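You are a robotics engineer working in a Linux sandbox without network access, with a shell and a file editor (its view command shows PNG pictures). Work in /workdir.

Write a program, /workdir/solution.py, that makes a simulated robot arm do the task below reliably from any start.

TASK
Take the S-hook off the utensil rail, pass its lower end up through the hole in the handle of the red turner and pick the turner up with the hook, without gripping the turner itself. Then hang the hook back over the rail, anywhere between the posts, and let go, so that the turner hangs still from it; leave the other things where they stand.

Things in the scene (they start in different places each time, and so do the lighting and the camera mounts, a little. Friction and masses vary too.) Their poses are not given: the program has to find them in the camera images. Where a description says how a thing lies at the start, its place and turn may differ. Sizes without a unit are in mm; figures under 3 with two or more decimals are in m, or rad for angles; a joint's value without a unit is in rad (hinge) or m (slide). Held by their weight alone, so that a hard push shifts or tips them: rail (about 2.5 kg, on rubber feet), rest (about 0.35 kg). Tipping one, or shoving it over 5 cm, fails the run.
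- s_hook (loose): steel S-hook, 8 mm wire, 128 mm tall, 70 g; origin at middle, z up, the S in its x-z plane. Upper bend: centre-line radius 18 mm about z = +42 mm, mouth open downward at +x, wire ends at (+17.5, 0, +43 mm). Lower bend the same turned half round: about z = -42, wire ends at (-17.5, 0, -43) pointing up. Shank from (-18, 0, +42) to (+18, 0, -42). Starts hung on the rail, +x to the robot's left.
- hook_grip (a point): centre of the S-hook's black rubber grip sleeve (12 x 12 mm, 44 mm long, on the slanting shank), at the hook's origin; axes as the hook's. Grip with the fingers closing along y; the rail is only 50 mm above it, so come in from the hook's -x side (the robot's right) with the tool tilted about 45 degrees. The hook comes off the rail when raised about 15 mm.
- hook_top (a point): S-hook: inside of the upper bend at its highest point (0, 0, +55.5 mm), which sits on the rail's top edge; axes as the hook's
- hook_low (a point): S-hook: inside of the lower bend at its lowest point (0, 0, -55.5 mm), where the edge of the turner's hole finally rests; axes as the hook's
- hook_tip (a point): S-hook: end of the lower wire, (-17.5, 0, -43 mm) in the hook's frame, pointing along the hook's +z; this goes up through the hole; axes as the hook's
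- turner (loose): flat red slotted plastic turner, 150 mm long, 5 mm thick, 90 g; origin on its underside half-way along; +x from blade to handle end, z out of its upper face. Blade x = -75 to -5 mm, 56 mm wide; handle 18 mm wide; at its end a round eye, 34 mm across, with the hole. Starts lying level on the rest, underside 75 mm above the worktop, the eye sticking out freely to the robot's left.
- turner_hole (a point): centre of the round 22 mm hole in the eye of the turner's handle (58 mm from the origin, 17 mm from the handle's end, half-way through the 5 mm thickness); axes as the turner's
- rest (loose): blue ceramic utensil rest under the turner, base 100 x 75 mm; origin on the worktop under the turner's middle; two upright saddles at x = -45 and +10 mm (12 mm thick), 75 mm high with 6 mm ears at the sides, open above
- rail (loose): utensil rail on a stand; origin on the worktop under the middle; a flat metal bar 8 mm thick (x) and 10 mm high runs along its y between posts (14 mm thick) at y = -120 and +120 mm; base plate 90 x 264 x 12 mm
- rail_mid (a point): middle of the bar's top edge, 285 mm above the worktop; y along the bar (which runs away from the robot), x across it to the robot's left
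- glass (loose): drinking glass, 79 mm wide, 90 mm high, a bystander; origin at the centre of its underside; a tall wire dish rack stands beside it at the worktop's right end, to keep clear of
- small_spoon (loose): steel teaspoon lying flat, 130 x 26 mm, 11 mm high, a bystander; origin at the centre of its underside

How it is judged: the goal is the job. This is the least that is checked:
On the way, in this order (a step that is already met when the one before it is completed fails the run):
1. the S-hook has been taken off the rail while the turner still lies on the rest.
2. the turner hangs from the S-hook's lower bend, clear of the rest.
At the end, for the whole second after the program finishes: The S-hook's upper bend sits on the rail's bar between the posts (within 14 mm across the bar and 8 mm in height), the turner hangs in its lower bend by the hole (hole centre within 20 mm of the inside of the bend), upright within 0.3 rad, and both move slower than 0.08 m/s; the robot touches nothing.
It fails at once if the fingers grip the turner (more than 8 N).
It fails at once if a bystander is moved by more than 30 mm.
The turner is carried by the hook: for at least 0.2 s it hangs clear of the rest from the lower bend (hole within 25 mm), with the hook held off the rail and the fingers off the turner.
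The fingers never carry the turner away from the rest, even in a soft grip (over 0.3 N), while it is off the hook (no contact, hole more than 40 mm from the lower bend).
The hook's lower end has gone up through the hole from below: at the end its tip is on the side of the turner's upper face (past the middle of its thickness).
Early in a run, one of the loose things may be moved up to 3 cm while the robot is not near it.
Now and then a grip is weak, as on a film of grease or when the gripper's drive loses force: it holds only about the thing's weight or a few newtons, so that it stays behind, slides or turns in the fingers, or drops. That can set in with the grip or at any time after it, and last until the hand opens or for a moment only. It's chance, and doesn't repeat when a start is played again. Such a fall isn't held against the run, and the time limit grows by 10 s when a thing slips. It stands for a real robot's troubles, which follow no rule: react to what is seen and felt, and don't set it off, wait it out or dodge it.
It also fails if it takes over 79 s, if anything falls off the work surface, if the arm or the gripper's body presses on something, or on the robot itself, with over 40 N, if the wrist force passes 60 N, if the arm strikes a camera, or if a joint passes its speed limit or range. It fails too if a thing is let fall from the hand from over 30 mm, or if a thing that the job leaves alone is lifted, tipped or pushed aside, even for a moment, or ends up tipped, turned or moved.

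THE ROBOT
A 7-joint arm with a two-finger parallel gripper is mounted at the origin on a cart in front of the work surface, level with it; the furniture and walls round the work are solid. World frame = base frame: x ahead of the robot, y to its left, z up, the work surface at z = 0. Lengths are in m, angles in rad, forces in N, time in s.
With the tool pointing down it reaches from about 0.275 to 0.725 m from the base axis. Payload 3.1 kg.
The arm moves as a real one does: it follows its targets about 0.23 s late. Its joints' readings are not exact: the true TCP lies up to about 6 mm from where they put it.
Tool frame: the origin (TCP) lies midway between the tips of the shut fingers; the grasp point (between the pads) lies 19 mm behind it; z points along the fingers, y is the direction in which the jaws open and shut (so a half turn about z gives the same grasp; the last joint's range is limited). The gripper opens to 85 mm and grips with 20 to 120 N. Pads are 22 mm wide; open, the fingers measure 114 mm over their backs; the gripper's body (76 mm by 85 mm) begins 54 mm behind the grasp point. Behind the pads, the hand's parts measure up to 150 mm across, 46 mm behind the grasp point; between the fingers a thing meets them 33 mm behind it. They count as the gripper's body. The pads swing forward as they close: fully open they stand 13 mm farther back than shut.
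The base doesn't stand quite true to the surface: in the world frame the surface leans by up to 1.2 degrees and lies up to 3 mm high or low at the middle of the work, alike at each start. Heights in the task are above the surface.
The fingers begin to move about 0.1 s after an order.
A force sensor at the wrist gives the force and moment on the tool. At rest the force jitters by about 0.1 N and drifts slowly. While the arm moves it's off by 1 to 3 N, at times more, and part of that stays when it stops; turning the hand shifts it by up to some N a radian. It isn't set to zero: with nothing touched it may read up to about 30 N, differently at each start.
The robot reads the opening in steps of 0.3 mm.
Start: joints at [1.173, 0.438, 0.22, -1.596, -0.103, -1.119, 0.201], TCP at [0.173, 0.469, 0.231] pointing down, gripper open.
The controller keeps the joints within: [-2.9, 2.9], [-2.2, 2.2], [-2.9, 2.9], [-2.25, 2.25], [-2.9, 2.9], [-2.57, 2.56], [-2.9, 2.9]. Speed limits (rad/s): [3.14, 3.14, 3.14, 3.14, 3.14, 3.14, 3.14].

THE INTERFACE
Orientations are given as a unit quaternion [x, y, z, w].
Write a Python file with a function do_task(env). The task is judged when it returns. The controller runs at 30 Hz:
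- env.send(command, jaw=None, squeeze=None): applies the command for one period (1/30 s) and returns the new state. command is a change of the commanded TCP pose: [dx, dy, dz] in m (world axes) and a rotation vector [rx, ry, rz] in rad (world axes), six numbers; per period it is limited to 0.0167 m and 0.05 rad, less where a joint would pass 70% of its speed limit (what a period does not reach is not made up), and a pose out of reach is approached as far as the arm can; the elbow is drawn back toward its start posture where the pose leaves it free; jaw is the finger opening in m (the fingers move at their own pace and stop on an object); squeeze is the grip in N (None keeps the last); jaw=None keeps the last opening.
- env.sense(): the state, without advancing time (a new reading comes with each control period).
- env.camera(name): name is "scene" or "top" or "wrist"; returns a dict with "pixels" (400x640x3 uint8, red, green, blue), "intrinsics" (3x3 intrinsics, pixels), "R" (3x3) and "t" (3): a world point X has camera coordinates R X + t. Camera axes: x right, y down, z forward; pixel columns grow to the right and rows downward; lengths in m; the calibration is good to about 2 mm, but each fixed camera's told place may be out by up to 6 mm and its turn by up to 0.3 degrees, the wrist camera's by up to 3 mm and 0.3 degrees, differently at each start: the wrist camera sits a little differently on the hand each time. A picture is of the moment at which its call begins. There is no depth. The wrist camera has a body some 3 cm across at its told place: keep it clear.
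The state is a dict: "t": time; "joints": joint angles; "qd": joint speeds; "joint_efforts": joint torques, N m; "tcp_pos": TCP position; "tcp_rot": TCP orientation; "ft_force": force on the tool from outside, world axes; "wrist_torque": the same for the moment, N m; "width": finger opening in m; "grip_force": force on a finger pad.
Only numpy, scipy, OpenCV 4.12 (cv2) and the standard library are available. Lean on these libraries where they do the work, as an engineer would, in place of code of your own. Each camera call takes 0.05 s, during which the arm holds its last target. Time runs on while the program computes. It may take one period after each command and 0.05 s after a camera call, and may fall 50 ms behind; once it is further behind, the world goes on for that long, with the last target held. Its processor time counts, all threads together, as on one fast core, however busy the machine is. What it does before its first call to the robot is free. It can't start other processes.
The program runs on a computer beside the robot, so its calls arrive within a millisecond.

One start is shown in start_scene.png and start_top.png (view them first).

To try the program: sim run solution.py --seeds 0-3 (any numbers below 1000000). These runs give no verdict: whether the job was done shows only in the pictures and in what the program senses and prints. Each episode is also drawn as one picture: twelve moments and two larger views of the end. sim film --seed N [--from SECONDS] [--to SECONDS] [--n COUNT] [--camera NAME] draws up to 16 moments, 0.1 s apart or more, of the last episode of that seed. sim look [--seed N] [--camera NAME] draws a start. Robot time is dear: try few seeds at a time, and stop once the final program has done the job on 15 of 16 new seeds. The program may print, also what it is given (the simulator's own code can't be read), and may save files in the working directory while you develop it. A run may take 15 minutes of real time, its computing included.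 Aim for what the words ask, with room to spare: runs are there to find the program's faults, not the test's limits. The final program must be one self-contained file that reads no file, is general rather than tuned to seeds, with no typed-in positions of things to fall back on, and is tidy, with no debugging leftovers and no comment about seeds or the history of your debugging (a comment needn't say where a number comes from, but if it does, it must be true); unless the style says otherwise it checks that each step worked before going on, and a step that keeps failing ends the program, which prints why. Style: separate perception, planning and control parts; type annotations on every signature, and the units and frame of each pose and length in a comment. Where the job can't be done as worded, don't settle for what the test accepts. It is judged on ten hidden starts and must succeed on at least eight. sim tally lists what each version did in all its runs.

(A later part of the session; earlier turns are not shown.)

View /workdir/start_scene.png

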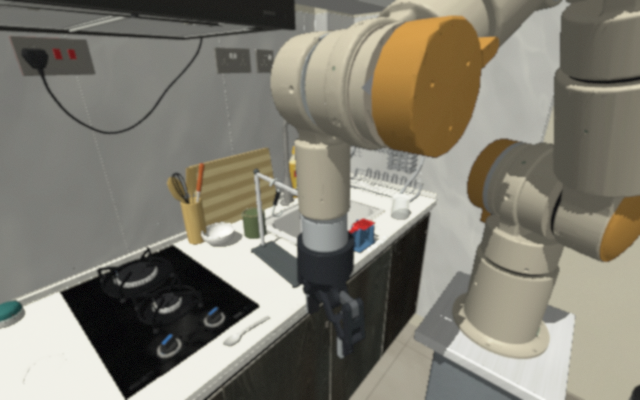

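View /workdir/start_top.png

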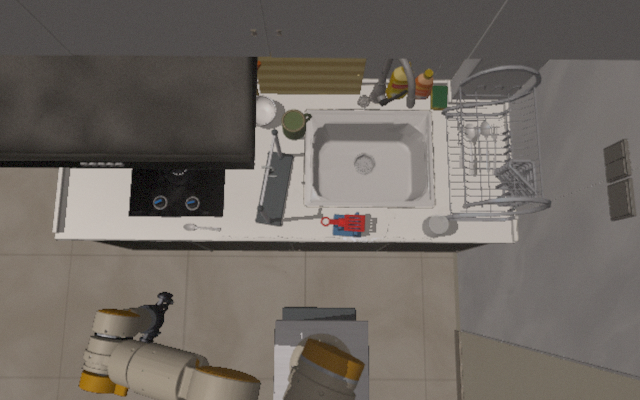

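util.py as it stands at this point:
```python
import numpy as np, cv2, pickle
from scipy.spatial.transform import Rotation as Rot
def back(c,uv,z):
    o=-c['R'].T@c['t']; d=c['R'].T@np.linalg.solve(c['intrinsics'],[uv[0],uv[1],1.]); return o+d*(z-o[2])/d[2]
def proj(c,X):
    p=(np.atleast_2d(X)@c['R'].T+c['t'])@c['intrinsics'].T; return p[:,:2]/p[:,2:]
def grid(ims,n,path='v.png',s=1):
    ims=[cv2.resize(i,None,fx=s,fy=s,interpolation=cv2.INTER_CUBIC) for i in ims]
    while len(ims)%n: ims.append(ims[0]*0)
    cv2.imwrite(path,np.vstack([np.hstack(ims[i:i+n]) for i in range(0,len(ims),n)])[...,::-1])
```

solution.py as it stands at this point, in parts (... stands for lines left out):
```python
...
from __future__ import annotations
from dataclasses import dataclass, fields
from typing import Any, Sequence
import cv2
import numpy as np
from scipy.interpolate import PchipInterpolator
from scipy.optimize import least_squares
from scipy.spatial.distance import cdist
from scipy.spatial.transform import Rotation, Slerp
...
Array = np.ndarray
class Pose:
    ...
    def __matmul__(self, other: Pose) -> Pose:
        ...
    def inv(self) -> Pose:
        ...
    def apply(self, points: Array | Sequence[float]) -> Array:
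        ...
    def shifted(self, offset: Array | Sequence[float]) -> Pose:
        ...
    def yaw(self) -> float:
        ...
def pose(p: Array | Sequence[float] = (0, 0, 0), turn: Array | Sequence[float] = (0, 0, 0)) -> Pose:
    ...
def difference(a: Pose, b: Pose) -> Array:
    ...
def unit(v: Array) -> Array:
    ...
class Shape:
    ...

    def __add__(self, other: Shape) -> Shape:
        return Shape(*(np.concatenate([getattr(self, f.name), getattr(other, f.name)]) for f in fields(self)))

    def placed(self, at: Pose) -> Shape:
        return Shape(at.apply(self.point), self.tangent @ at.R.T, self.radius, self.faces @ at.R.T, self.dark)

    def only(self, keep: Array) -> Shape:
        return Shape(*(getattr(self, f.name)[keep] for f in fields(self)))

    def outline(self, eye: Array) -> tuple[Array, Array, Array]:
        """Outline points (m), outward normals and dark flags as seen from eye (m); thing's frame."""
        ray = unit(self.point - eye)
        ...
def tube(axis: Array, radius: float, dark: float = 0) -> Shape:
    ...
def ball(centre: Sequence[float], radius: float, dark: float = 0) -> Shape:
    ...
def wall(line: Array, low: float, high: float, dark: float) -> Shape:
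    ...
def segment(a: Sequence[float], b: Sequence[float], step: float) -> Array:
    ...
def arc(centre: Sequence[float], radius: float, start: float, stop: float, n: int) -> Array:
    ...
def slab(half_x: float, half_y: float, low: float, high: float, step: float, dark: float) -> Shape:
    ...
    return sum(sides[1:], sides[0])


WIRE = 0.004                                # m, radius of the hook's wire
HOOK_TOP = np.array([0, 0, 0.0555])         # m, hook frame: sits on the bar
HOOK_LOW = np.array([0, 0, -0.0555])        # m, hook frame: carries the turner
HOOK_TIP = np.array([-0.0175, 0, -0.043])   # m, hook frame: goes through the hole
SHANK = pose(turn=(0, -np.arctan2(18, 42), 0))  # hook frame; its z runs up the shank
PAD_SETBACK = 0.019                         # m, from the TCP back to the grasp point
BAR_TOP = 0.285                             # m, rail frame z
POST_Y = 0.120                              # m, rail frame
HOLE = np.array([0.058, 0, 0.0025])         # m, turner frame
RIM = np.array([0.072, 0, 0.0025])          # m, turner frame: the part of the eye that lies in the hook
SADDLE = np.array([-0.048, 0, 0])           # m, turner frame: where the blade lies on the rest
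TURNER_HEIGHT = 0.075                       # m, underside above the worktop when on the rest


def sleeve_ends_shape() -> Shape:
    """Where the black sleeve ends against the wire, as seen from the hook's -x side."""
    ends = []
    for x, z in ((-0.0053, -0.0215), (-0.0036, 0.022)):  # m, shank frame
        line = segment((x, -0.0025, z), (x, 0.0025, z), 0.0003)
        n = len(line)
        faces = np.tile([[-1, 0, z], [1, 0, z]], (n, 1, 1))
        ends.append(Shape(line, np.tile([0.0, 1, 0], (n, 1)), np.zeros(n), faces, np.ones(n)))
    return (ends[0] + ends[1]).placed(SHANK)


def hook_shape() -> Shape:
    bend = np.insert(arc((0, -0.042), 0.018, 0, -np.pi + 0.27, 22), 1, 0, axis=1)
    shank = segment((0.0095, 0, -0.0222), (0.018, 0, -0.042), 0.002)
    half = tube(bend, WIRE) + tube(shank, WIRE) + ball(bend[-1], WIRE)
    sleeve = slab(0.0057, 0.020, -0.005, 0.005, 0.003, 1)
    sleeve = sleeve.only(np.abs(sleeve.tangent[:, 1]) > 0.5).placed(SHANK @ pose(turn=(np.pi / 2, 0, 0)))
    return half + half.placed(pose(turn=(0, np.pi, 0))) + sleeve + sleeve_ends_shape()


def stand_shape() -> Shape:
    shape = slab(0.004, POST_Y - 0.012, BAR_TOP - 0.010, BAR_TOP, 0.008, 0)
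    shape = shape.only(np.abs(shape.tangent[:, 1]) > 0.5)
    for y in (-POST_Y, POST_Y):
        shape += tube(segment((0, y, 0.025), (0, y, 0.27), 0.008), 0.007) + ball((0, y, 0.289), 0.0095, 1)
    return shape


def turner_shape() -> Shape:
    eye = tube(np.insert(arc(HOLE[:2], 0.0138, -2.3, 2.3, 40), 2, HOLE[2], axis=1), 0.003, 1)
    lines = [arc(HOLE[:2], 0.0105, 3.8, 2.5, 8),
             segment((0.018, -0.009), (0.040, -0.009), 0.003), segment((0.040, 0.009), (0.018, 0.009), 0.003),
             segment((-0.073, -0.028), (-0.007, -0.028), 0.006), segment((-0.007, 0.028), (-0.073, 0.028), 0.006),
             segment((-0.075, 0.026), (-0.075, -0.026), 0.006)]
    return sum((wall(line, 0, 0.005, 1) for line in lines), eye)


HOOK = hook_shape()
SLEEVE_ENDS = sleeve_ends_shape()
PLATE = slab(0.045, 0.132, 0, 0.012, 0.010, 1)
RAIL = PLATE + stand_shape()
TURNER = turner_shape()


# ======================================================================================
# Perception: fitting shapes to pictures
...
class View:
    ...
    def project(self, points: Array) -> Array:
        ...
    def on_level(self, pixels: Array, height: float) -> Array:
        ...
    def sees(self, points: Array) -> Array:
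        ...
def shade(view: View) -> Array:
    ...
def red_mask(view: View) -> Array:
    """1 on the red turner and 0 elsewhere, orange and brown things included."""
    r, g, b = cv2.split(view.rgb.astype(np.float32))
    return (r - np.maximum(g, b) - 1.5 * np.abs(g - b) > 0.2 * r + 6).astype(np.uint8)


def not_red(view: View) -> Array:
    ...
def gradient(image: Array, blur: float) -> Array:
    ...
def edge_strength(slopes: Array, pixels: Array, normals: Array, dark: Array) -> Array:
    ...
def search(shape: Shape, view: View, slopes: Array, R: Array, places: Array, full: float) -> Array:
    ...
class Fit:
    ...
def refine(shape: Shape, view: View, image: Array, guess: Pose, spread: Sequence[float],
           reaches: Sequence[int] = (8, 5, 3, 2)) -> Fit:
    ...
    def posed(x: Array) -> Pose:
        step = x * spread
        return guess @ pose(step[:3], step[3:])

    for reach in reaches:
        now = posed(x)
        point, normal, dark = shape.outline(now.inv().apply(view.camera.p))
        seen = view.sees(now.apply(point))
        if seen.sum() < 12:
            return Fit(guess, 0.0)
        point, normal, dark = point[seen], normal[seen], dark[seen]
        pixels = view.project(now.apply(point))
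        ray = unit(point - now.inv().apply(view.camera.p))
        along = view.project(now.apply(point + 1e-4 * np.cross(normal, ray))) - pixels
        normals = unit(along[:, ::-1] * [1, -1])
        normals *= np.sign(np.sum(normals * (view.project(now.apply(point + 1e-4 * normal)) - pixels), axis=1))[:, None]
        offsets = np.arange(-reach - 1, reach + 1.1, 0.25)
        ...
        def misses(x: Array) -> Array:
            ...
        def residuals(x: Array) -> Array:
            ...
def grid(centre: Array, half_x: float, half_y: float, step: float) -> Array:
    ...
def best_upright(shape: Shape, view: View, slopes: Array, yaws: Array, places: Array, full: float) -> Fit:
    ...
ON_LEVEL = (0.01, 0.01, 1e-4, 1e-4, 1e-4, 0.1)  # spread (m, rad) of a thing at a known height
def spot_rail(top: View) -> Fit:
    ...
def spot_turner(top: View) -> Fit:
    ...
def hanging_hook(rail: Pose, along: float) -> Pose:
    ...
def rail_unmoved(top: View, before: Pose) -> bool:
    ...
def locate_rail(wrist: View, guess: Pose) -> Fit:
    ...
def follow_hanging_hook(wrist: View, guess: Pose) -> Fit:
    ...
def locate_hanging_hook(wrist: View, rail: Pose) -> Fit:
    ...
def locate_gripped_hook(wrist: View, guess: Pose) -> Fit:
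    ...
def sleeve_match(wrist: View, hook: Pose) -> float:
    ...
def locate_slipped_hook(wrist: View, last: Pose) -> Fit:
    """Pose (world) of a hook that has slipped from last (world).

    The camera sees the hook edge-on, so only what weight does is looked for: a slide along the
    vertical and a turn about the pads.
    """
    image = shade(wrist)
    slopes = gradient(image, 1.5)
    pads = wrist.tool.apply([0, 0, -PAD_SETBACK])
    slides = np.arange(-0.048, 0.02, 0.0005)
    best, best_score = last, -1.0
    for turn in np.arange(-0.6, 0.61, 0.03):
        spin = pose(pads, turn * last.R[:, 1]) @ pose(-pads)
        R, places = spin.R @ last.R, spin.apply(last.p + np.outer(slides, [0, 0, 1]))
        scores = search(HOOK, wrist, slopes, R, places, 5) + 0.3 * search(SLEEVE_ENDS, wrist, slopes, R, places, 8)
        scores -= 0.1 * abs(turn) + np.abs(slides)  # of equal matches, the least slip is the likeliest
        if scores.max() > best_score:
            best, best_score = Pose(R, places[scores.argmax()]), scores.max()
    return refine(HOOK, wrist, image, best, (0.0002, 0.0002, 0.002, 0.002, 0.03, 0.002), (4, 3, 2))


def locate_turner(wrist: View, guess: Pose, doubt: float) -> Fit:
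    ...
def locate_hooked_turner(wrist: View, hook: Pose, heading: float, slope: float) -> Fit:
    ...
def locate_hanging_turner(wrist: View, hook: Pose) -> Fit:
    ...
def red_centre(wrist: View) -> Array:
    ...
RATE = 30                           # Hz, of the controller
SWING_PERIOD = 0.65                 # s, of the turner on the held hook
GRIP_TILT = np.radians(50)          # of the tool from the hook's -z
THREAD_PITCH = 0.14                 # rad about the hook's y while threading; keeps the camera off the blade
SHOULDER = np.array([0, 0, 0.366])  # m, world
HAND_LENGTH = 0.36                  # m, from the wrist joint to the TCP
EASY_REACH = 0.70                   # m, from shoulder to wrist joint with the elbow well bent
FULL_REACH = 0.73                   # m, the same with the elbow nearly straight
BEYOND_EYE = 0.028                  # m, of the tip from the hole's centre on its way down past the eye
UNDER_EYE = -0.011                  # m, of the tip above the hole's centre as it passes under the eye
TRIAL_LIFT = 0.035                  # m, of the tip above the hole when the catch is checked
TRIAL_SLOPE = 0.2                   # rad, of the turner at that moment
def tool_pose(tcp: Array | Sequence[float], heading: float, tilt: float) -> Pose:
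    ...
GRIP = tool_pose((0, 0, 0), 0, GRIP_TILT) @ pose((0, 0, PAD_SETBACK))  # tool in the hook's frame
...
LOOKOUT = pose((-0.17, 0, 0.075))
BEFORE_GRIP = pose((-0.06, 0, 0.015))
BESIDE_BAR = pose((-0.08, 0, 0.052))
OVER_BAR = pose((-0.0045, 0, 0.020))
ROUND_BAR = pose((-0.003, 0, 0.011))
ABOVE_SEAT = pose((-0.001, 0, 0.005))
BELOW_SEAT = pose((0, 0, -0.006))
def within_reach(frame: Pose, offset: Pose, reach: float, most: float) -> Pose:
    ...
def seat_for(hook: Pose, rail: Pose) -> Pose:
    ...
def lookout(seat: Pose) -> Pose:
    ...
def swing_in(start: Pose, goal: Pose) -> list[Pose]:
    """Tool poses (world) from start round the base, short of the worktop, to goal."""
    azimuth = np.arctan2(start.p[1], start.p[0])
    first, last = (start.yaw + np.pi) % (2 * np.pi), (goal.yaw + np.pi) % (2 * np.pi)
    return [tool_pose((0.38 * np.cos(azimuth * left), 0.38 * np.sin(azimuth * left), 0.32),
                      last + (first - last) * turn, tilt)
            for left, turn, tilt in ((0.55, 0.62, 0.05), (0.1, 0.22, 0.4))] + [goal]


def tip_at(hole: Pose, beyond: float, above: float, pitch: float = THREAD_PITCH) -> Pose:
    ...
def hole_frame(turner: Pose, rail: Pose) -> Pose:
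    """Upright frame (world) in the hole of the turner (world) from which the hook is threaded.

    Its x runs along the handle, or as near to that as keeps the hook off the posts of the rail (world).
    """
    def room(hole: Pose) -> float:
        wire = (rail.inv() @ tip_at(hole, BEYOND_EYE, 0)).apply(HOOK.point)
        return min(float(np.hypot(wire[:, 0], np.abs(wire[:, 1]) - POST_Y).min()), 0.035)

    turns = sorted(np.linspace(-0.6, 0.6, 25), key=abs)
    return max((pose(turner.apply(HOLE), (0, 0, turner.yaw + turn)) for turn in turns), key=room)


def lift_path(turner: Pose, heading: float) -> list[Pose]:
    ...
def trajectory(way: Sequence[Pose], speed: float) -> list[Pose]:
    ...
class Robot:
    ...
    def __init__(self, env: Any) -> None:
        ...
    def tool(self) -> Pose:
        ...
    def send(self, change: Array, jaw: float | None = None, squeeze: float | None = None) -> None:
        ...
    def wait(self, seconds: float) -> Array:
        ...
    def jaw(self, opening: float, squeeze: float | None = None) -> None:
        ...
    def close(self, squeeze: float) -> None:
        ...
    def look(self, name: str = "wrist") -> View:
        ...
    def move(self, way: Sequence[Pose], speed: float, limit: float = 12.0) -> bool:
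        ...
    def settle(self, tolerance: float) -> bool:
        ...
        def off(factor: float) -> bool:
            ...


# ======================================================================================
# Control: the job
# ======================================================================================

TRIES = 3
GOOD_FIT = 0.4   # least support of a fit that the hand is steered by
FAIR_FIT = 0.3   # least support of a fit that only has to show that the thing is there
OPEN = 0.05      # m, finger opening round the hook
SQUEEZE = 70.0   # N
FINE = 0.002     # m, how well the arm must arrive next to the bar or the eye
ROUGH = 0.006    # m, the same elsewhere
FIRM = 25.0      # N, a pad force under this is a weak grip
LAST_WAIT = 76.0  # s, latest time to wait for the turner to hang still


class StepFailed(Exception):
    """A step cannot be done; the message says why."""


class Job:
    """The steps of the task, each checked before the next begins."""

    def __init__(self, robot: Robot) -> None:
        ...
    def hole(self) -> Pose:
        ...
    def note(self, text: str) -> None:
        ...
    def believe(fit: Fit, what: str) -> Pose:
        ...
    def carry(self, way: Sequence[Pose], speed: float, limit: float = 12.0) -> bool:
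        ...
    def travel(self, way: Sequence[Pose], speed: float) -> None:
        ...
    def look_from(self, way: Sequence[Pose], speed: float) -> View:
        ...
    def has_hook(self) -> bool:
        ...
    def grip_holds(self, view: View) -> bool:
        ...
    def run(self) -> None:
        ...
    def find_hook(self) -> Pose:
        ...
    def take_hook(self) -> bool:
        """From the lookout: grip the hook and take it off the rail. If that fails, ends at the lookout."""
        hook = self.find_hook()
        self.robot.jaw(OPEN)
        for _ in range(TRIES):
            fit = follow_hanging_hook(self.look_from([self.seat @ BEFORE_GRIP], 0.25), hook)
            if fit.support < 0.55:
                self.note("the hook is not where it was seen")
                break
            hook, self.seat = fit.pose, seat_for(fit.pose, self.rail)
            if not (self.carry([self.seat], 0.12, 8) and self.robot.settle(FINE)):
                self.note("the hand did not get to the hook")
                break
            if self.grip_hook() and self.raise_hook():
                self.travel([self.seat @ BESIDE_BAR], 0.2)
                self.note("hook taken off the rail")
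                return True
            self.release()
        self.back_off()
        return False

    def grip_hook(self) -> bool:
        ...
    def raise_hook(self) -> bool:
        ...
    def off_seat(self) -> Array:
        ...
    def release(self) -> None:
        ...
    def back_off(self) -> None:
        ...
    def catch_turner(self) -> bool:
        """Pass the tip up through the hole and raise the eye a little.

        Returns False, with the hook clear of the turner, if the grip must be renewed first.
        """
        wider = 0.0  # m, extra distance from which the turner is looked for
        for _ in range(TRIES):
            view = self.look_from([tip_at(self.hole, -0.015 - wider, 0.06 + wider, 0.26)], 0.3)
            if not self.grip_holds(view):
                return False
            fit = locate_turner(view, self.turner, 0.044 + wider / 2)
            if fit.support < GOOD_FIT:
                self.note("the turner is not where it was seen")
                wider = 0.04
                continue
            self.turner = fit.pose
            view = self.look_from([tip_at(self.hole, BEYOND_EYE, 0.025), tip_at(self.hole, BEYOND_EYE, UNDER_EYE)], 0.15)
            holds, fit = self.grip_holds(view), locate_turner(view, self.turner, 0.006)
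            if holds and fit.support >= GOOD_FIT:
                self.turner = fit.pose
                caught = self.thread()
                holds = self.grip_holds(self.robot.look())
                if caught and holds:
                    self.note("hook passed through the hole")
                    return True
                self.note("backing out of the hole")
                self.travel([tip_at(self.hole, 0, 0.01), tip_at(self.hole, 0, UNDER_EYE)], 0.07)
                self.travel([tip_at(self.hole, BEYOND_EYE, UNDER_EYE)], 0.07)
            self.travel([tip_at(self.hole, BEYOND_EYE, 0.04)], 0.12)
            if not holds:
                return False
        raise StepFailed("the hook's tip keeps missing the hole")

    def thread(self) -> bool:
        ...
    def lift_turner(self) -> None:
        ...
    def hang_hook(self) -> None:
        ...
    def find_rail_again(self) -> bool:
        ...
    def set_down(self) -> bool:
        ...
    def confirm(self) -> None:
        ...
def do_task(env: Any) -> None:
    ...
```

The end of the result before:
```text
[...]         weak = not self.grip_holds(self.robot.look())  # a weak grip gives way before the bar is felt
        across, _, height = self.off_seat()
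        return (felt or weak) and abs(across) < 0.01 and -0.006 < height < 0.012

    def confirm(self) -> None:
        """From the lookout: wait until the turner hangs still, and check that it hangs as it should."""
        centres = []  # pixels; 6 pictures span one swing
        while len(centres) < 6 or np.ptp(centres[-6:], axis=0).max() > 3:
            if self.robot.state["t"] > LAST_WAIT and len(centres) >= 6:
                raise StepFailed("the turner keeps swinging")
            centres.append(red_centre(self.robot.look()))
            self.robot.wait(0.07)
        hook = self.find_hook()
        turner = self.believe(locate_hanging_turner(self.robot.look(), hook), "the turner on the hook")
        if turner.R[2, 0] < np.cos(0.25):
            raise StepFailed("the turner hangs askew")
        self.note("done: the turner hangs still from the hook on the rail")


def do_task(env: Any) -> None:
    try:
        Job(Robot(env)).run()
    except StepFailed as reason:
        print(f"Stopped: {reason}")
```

```bash
cd /workdir; python3 - <<'E'
s=open('solution.py').read()
def rep(a,b):
    global s
    assert s.count(a)==1,a
    s=s.replace(a,b)
rep("def only(self, keep: Array)","def only(self, keep: Array | slice)")
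rep('"""1 on the red turner and 0 elsewhere, orange and brown things included."""','"""1 on red things such as the turner; 0 on all else, even orange and brown."""')
rep("""SHANK = pose(turn=(0, -np.arctan2(18, 42), 0))  # hook frame; its z runs up the shank
""","")
rep("""when on the rest

""","""when on the rest
SHANK = pose(turn=(0, -np.arctan2(18, 42), 0))  # in the hook frame; its z runs up the shank

""")
rep("def hook_shape() -> Shape:\n",'def hook_shape() -> Shape:\n    """Wire and sleeve (m, hook frame)."""\n')
rep("def stand_shape() -> Shape:\n",'def stand_shape() -> Shape:\n    """Bar, posts and their knobs (m, rail frame)."""\n')
rep("def turner_shape() -> Shape:\n",'def turner_shape() -> Shape:\n    """Eye, handle and blade (m, turner frame)."""\n')
rep("PLATE = slab(0.045, 0.132, 0, 0.012, 0.010, 1)","PLATE = slab(0.045, 0.132, 0, 0.012, 0.010, 1)  # the rail's base (m, rail frame)")
rep('''    return [tool_pose((0.38 * np.cos(azimuth * left), 0.38 * np.sin(azimuth * left), 0.32),
''','''    radius, height = 0.38, 0.32  # m, of the TCP from the base axis and above the worktop
    return [tool_pose((radius * np.cos(azimuth * left), radius * np.sin(azimuth * left), height),
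''')
rep('''            view = self.look_from([tip_at(self.hole, BEYOND_EYE, 0.025), tip_at(self.hole, BEYOND_EYE, UNDER_EYE)], 0.15)''','''            view = self.look_from([tip_at(self.hole, BEYOND_EYE, above) for above in (0.025, UNDER_EYE)], 0.15)''')
rep('''        normals *= np.sign(np.sum(normals * (view.project(now.apply(point + 1e-4 * normal)) - pixels), axis=1))[:, None]
''','''        outward = view.project(now.apply(point + 1e-4 * normal)) - pixels
        normals *= np.sign(np.sum(normals * outward, axis=1))[:, None]
''')
rep('''    slides = np.arange(-0.048, 0.02, 0.0005)''','''    slides = np.arange(-0.048, 0.02, 0.0005)  # m, world z''')
rep('''    def room(hole: Pose) -> float:
''','''    def room(hole: Pose) -> float:
        """Distance (m) from the hook to the nearer post's axis, counted only up to what is ample."""
''')
rep("if fit.support < 0.55:","if fit.support < CLOSE_FIT:")
i=s.index("GOOD_FIT = 0.4"); j=s.index("class StepFailed")
s=s[:i]+'''CLOSE_FIT = 0.55  # least support of the fit that the fingers close on
GOOD_FIT = 0.4    # least support of any other fit that the hand is steered by
FAIR_FIT = 0.3    # least support of a fit that is checked again or only shows that the thing is there
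OPEN = 0.05       # m, finger opening round the hook
SQUEEZE = 70.0    # N
FIRM = 25.0       # N, a pad force under this is a weak grip
FINE = 0.002      # m, how well the arm must arrive next to the bar or the eye
ROUGH = 0.006     # m, the same elsewhere
LAST_WAIT = 76.0  # s, latest time to wait for the turner to hang still


'''+s[j:]
open('solution.py','w').write(s)
E
awk 'length>120' solution.py; md5sum solution.py; sim run solution.py --seeds 1000-1003; sim run solution.py --seeds 1004-1007
```

```text
2fd617a42de3c113533762ac4ffff13a  solution.py
seed 1000: ran (33.1 s, 0.58 s of it while the program computed)
  peaks (forces smoothed over 0.04 s; joint_speed as a share of its limit): {'wrist_N': 11.97, 'joint_speed': 0.27}
  printed:
     11.8 s  hook taken off the rail
     18.7 s  hook passed through the hole
     21.6 s  turner hangs from the hook
     28.3 s  hook put on the rail
     31.8 s  done: the turner hangs still from the hook on the rail
seed 1001: ran (38.9 s, 0.42 s of it while the program computed)
  peaks (forces smoothed over 0.04 s; joint_speed as a share of its limit): {'wrist_N': 9.67, 'joint_speed': 0.28}
  printed:
     12.2 s  hook taken off the rail
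     20.6 s  hook passed through the hole
     23.4 s  turner hangs from the hook
     30.0 s  hook put on the rail
     37.5 s  done: the turner hangs still from the hook on the rail
seed 1002: ran (35.53 s, 0.47 s of it while the program computed)
  peaks (forces smoothed over 0.04 s; joint_speed as a share of its limit): {'wrist_N': 10.86, 'joint_speed': 0.27}
  printed:
     13.2 s  hook taken off the rail
     20.1 s  hook passed through the hole
     22.9 s  turner hangs from the hook
     31.0 s  hook put on the rail
     34.1 s  done: the turner hangs still from the hook on the rail
seed 1003: ran (41.44 s, 0.44 s of it while the program computed)
  peaks (forces smoothed over 0.04 s; joint_speed as a share of its limit): {'wrist_N': 8.72, 'joint_speed': 0.28}
  printed:
     12.2 s  hook taken off the rail
     20.4 s  hook passed through the hole
     23.2 s  turner hangs from the hook
     29.9 s  hook put on the rail
     40.1 s  done: the turner hangs still from the hook on the rail
seed 1000 drawn, picture: /workdir/pics/film_48_1000.png
seed 1001 drawn, picture: /workdir/pics/film_48_1001.png
seed 1002 drawn, picture: /workdir/pics/film_48_1002.png
seed 1003 drawn, picture: /workdir/pics/film_48_1003.png
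4 run
seed 1004: ran (36.83 s, 0.44 s of it while the program computed)
  peaks (forces smoothed over 0.04 s; joint_speed as a share of its limit): {'wrist_N': 10.76, 'joint_speed': 0.28}
  printed:
      6.5 s  the hook is not where it was seen
     15.9 s  hook taken off the rail
     22.8 s  hook passed through the hole
     25.7 s  turner hangs from the hook
     32.4 s  hook put on the rail
     35.5 s  done: the turner hangs still from the hook on the rail
seed 1005: ran (35.44 s, 0.42 s of it while the program computed)
  peaks (forces smoothed over 0.04 s; joint_speed as a share of its limit): {'wrist_N': 10.77, 'joint_speed': 0.29}
  printed:
     13.2 s  hook taken off the rail
     20.1 s  hook passed through the hole
     22.9 s  turner hangs from the hook
     31.0 s  hook put on the rail
     34.1 s  done: the turner hangs still from the hook on the rail
seed 1006: ran (39.86 s, 0.41 s of it while the program computed)
  peaks (forces smoothed over 0.04 s; joint_speed as a share of its limit): {'wrist_N': 7.88, 'joint_speed': 0.27}
  printed:
     13.4 s  hook taken off the rail
     21.9 s  hook passed through the hole
     24.8 s  turner hangs from the hook
     31.7 s  hook put on the rail
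     38.5 s  done: the turner hangs still from the hook on the rail
seed 1007: ran (34.01 s, 0.38 s of it while the program computed)
  peaks (forces smoothed over 0.04 s; joint_speed as a share of its limit): {'wrist_N': 8.56, 'joint_speed': 0.27}
  printed:
     11.8 s  hook taken off the rail
     18.5 s  hook passed through the hole
     21.4 s  turner hangs from the hook
     28.0 s  hook put on the rail
     32.7 s  done: the turner hangs still from the hook on the rail
seed 1004 drawn, picture: /workdir/pics/film_52_1004.png
seed 1005 drawn, picture: /workdir/pics/film_52_1005.png
seed 1006 drawn, picture: /workdir/pics/film_52_1006.png
seed 1007 drawn, picture: /workdir/pics/film_52_1007.png
4 run
```

```bash
cd /workdir; sim run solution.py --seeds 1008-1011 | grep -v drawn; sim run solution.py --seeds 1012-1015 | grep -v drawn; sim film --seed 1004 --from 4.5 --to 10.5 --n 12 --camera wrist | cut -d' ' -f2 | xargs -I{} cp {} w.png
```

View /workdir/w.png

```text
seed 1008: ran (34.54 s, 0.41 s of it while the program computed)
  peaks (forces smoothed over 0.04 s; joint_speed as a share of its limit): {'wrist_N': 9.12, 'joint_speed': 0.33}
  printed:
     12.5 s  hook taken off the rail
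     20.7 s  hook passed through the hole
     23.5 s  turner hangs from the hook
     30.0 s  hook put on the rail
     33.2 s  done: the turner hangs still from the hook on the rail
seed 1009: ran (41.3 s, 0.37 s of it while the program computed)
  peaks (forces smoothed over 0.04 s; joint_speed as a share of its limit): {'wrist_N': 9.9, 'joint_speed': 0.27}
  printed:
     12.3 s  hook taken off the rail
     20.8 s  hook passed through the hole
     23.6 s  turner hangs from the hook
     30.4 s  hook put on the rail
     40.0 s  done: the turner hangs still from the hook on the rail
seed 1010: ran (38.28 s, 0.42 s of it while the program computed)
  peaks (forces smoothed over 0.04 s; joint_speed as a share of its limit): {'wrist_N': 9.18, 'joint_speed': 0.28}
  printed:
     12.6 s  hook taken off the rail
     21.0 s  hook passed through the hole
     23.9 s  turner hangs from the hook
     30.7 s  hook put on the rail
     36.9 s  done: the turner hangs still from the hook on the rail
seed 1011: ran (38.92 s, 0.4 s of it while the program computed)
  peaks (forces smoothed over 0.04 s; joint_speed as a share of its limit): {'wrist_N': 7.83, 'joint_speed': 0.27}
  printed:
     12.0 s  hook taken off the rail
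     18.8 s  hook passed through the hole
     21.6 s  turner hangs from the hook
     28.4 s  hook put on the rail
     37.6 s  done: the turner hangs still from the hook on the rail
4 run
seed 1012: ran (33.52 s, 0.33 s of it while the program computed)
  peaks (forces smoothed over 0.04 s; joint_speed as a share of its limit): {'wrist_N': 10.51, 'joint_speed': 0.29}
  printed:
     12.1 s  hook taken off the rail
     20.0 s  hook passed through the hole
     22.9 s  turner hangs from the hook
     29.1 s  hook put on the rail
     32.2 s  done: the turner hangs still from the hook on the rail
seed 1013: ran (48.77 s, 0.37 s of it while the program computed)
  peaks (forces smoothed over 0.04 s; joint_speed as a share of its limit): {'wrist_N': 7.36, 'joint_speed': 0.27}
  printed:
     12.1 s  the hook has moved 2 mm in the fingers
     13.3 s  hook taken off the rail
     21.8 s  hook passed through the hole
     24.6 s  turner hangs from the hook
     31.6 s  hook put on the rail
     47.4 s  done: the turner hangs still from the hook on the rail
seed 1014: ran (45.18 s, 0.37 s of it while the program computed)
  peaks (forces smoothed over 0.04 s; joint_speed as a share of its limit): {'wrist_N': 8.93, 'joint_speed': 0.28}
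  printed:
     12.2 s  hook taken off the rail
     20.6 s  hook passed through the hole
     23.4 s  turner hangs from the hook
     30.2 s  hook put on the rail
     43.8 s  done: the turner hangs still from the hook on the rail
seed 1015: ran (32.81 s, 0.42 s of it while the program computed)
  peaks (forces smoothed over 0.04 s; joint_speed as a share of its limit): {'wrist_N': 10.32, 'joint_speed': 0.27}
  printed:
     11.8 s  hook taken off the rail
     18.7 s  hook passed through the hole
     21.5 s  turner hangs from the hook
     28.4 s  hook put on the rail
     31.5 s  done: the turner hangs still from the hook on the rail
4 run
```

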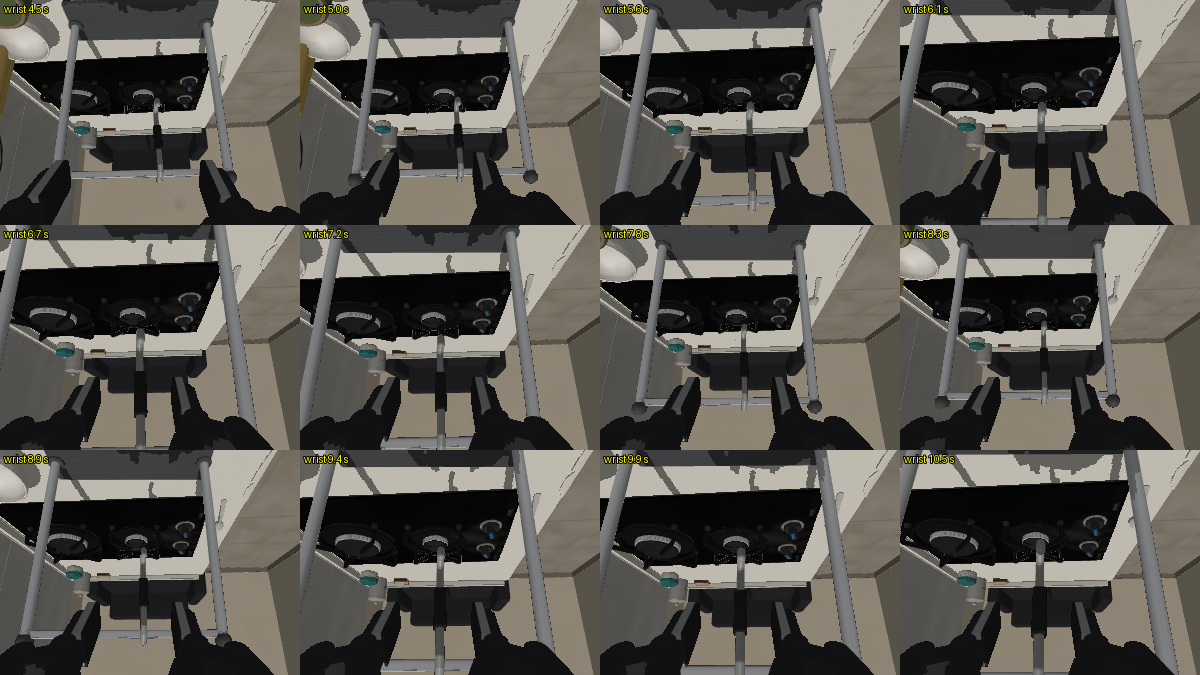

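```bash
cd /workdir; python3 - <<'E'
from util import *
import glob
W=[];T=[]
for s in range(1000,1016):
    im=cv2.imread(glob.glob('pics/film_*_%d.png'%s)[0])[...,::-1]
    w=im[675:,130:450].copy(); cv2.putText(w,str(s),(5,440),0,.8,(255,255,0),2); W.append(w)
    T.append(np.hstack([im[500:650,20:170] ,im[500:650,920:1070]]) if 0 else np.vstack([cv2.resize(im[70:200,70:230],(320,260)),cv2.resize(im[520:650,970:1130],(320,260))]))
grid(W,8,s=.78); grid(T,8,'w.png',s=.78)
E
sim tally solution.py | tail -25; md5sum solution.py
```

View /workdir/v.png

View /workdir/w.png

```text
versions 1-4: 18 runs
version 5, dbg.py: 4 runs, on seeds 5-8; peak wrist force 10 N, highest fall 0 mm, largest shift of a thing to be left alone 0 mm
version 6, dbg.py: 6 runs, on seeds 9-14; peak wrist force 12 N, highest fall 0 mm, largest shift of a thing to be left alone 0 mm
version 7, injB.py: 1 runs, on seeds 16; peak wrist force 22 N, highest fall 77 mm, largest shift of a thing to be left alone 0 mm
version 8, injA.py: 1 runs, on seeds 15; peak wrist force 22 N, highest fall 0 mm, largest shift of a thing to be left alone 0 mm
version 9, injB.py: 1 runs, on seeds 16; peak wrist force 9 N, highest fall 1 mm, largest shift of a thing to be left alone 0 mm
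version 10, injA.py: 1 runs, on seeds 15; peak wrist force 8 N, highest fall 7 mm, largest shift of a thing to be left alone 0 mm
version 11, injC.py: 1 runs, on seeds 17; peak wrist force 9 N, highest fall 0 mm, largest shift of a thing to be left alone 0 mm
version 12, dbg.py: 4 runs, on seeds 17-20; peak wrist force 11 N, highest fall 0 mm, largest shift of a thing to be left alone 0 mm
version 13, dbg.py: 4 runs, on seeds 20-22,101; peak wrist force 11 N, highest fall 1 mm, largest shift of a thing to be left alone 0 mm
version 14, dbg.py: 2 runs, on seeds 20,22; peak wrist force 10 N, highest fall 0 mm, largest shift of a thing to be left alone 0 mm
version 15, injA.py: 1 runs, on seeds 101; peak wrist force 7 N, highest fall 10 mm, largest shift of a thing to be left alone 0 mm
version 16, solution.py as it stands: 16 runs, on seeds 1000-1015; peak wrist force 12 N, highest fall 0 mm, largest shift of a thing to be left alone 0 mm
2fd617a42de3c113533762ac4ffff13a  solution.py
```

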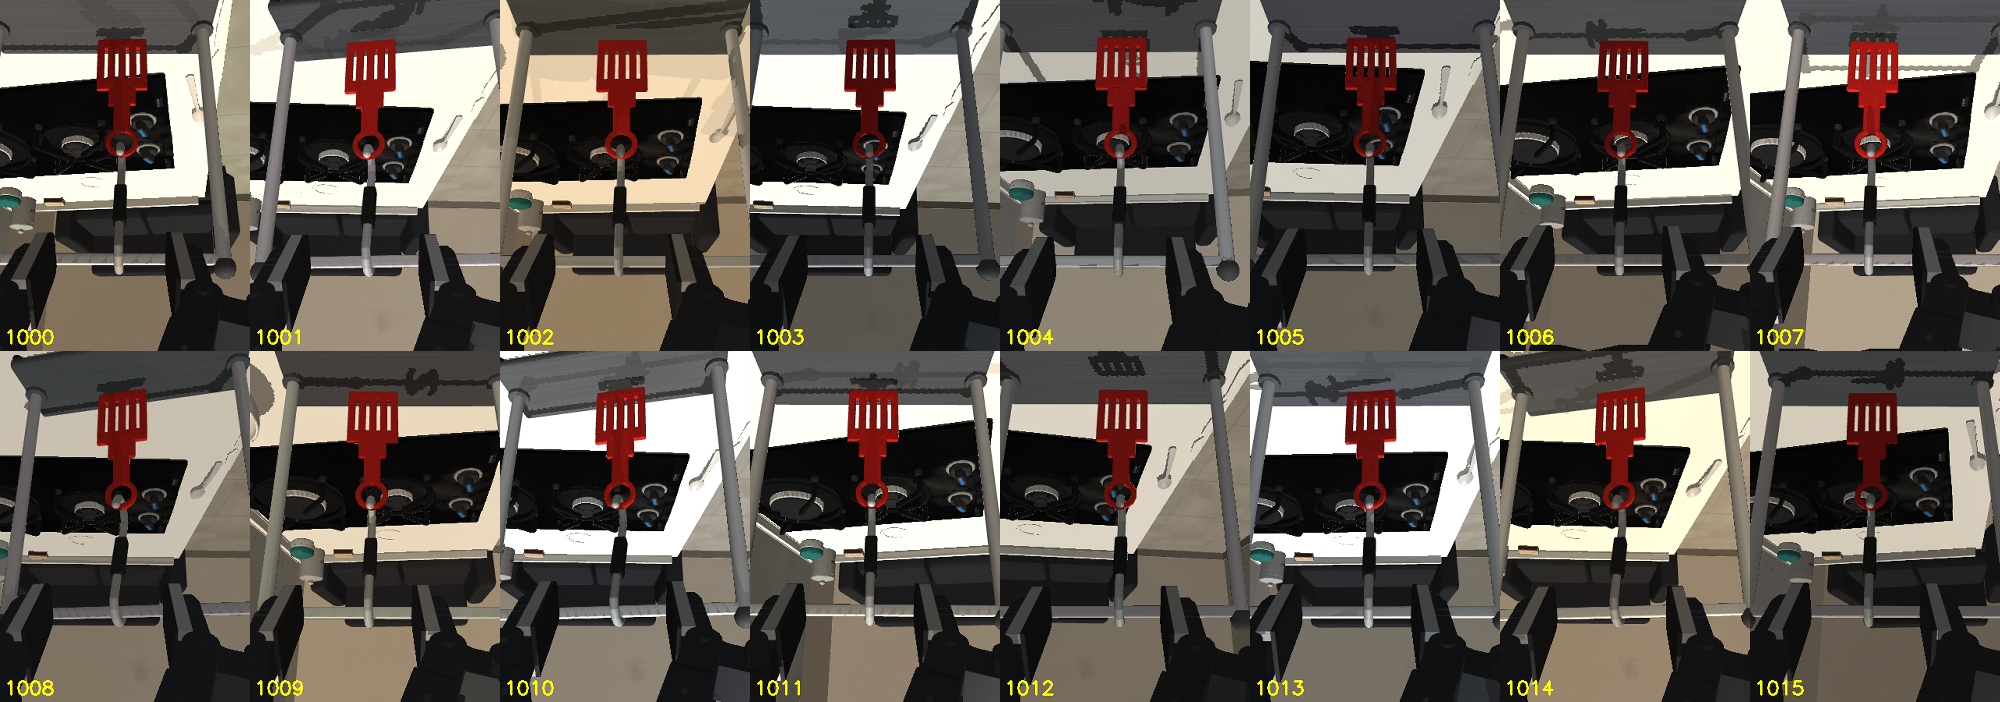

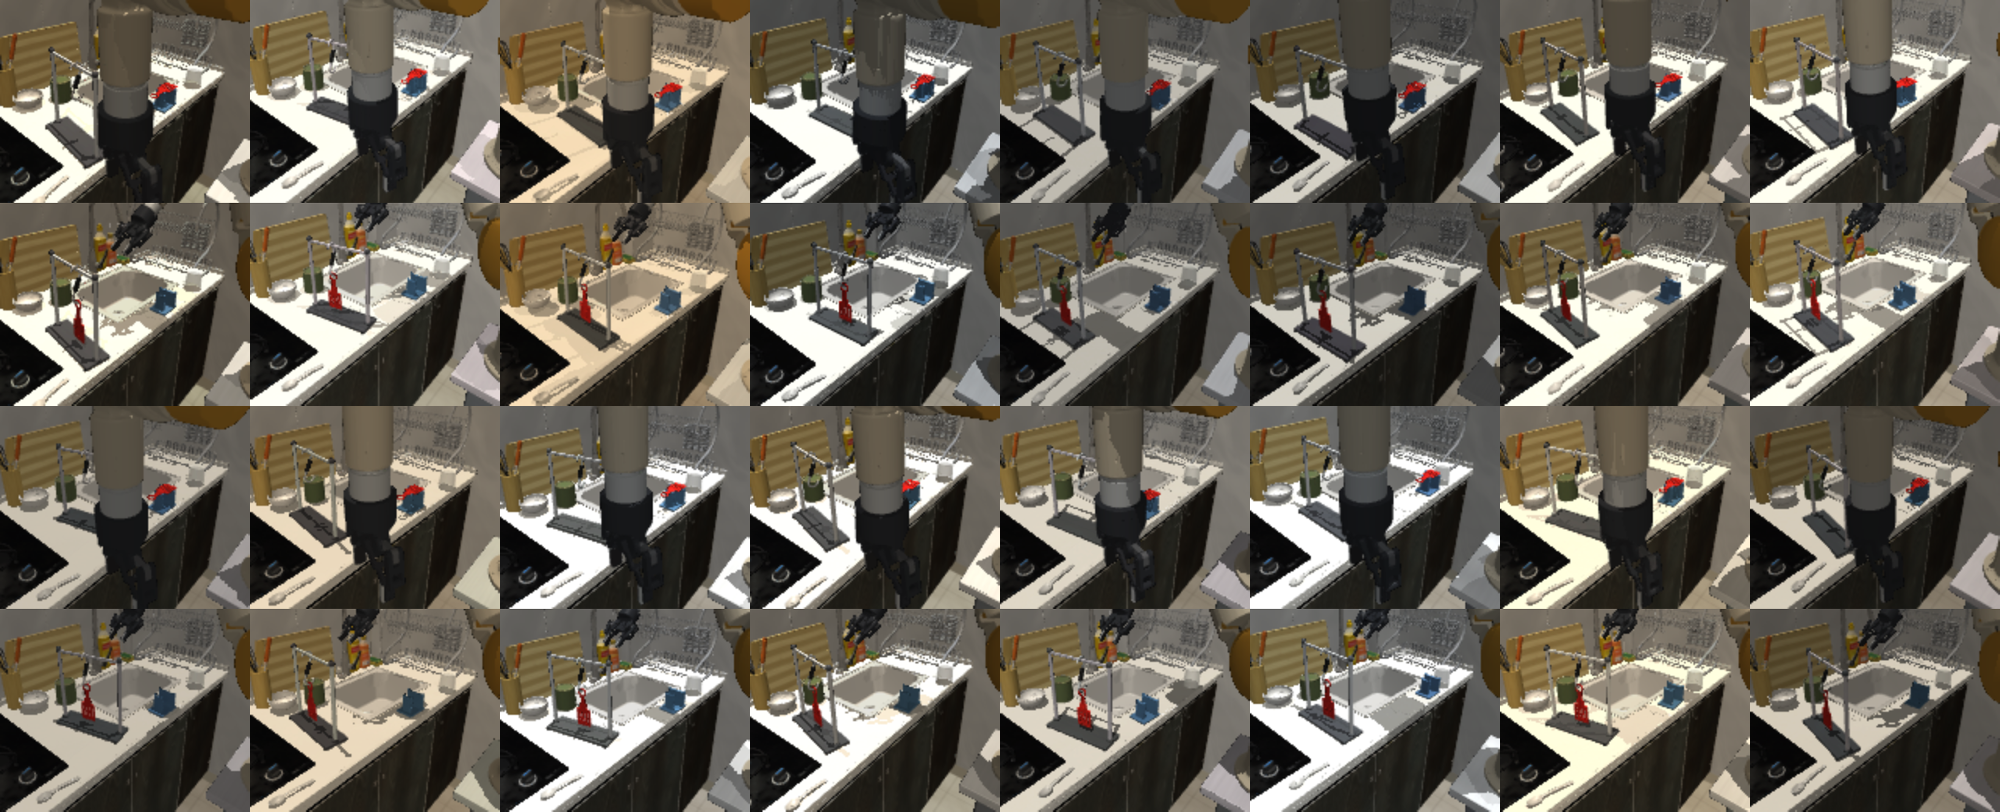

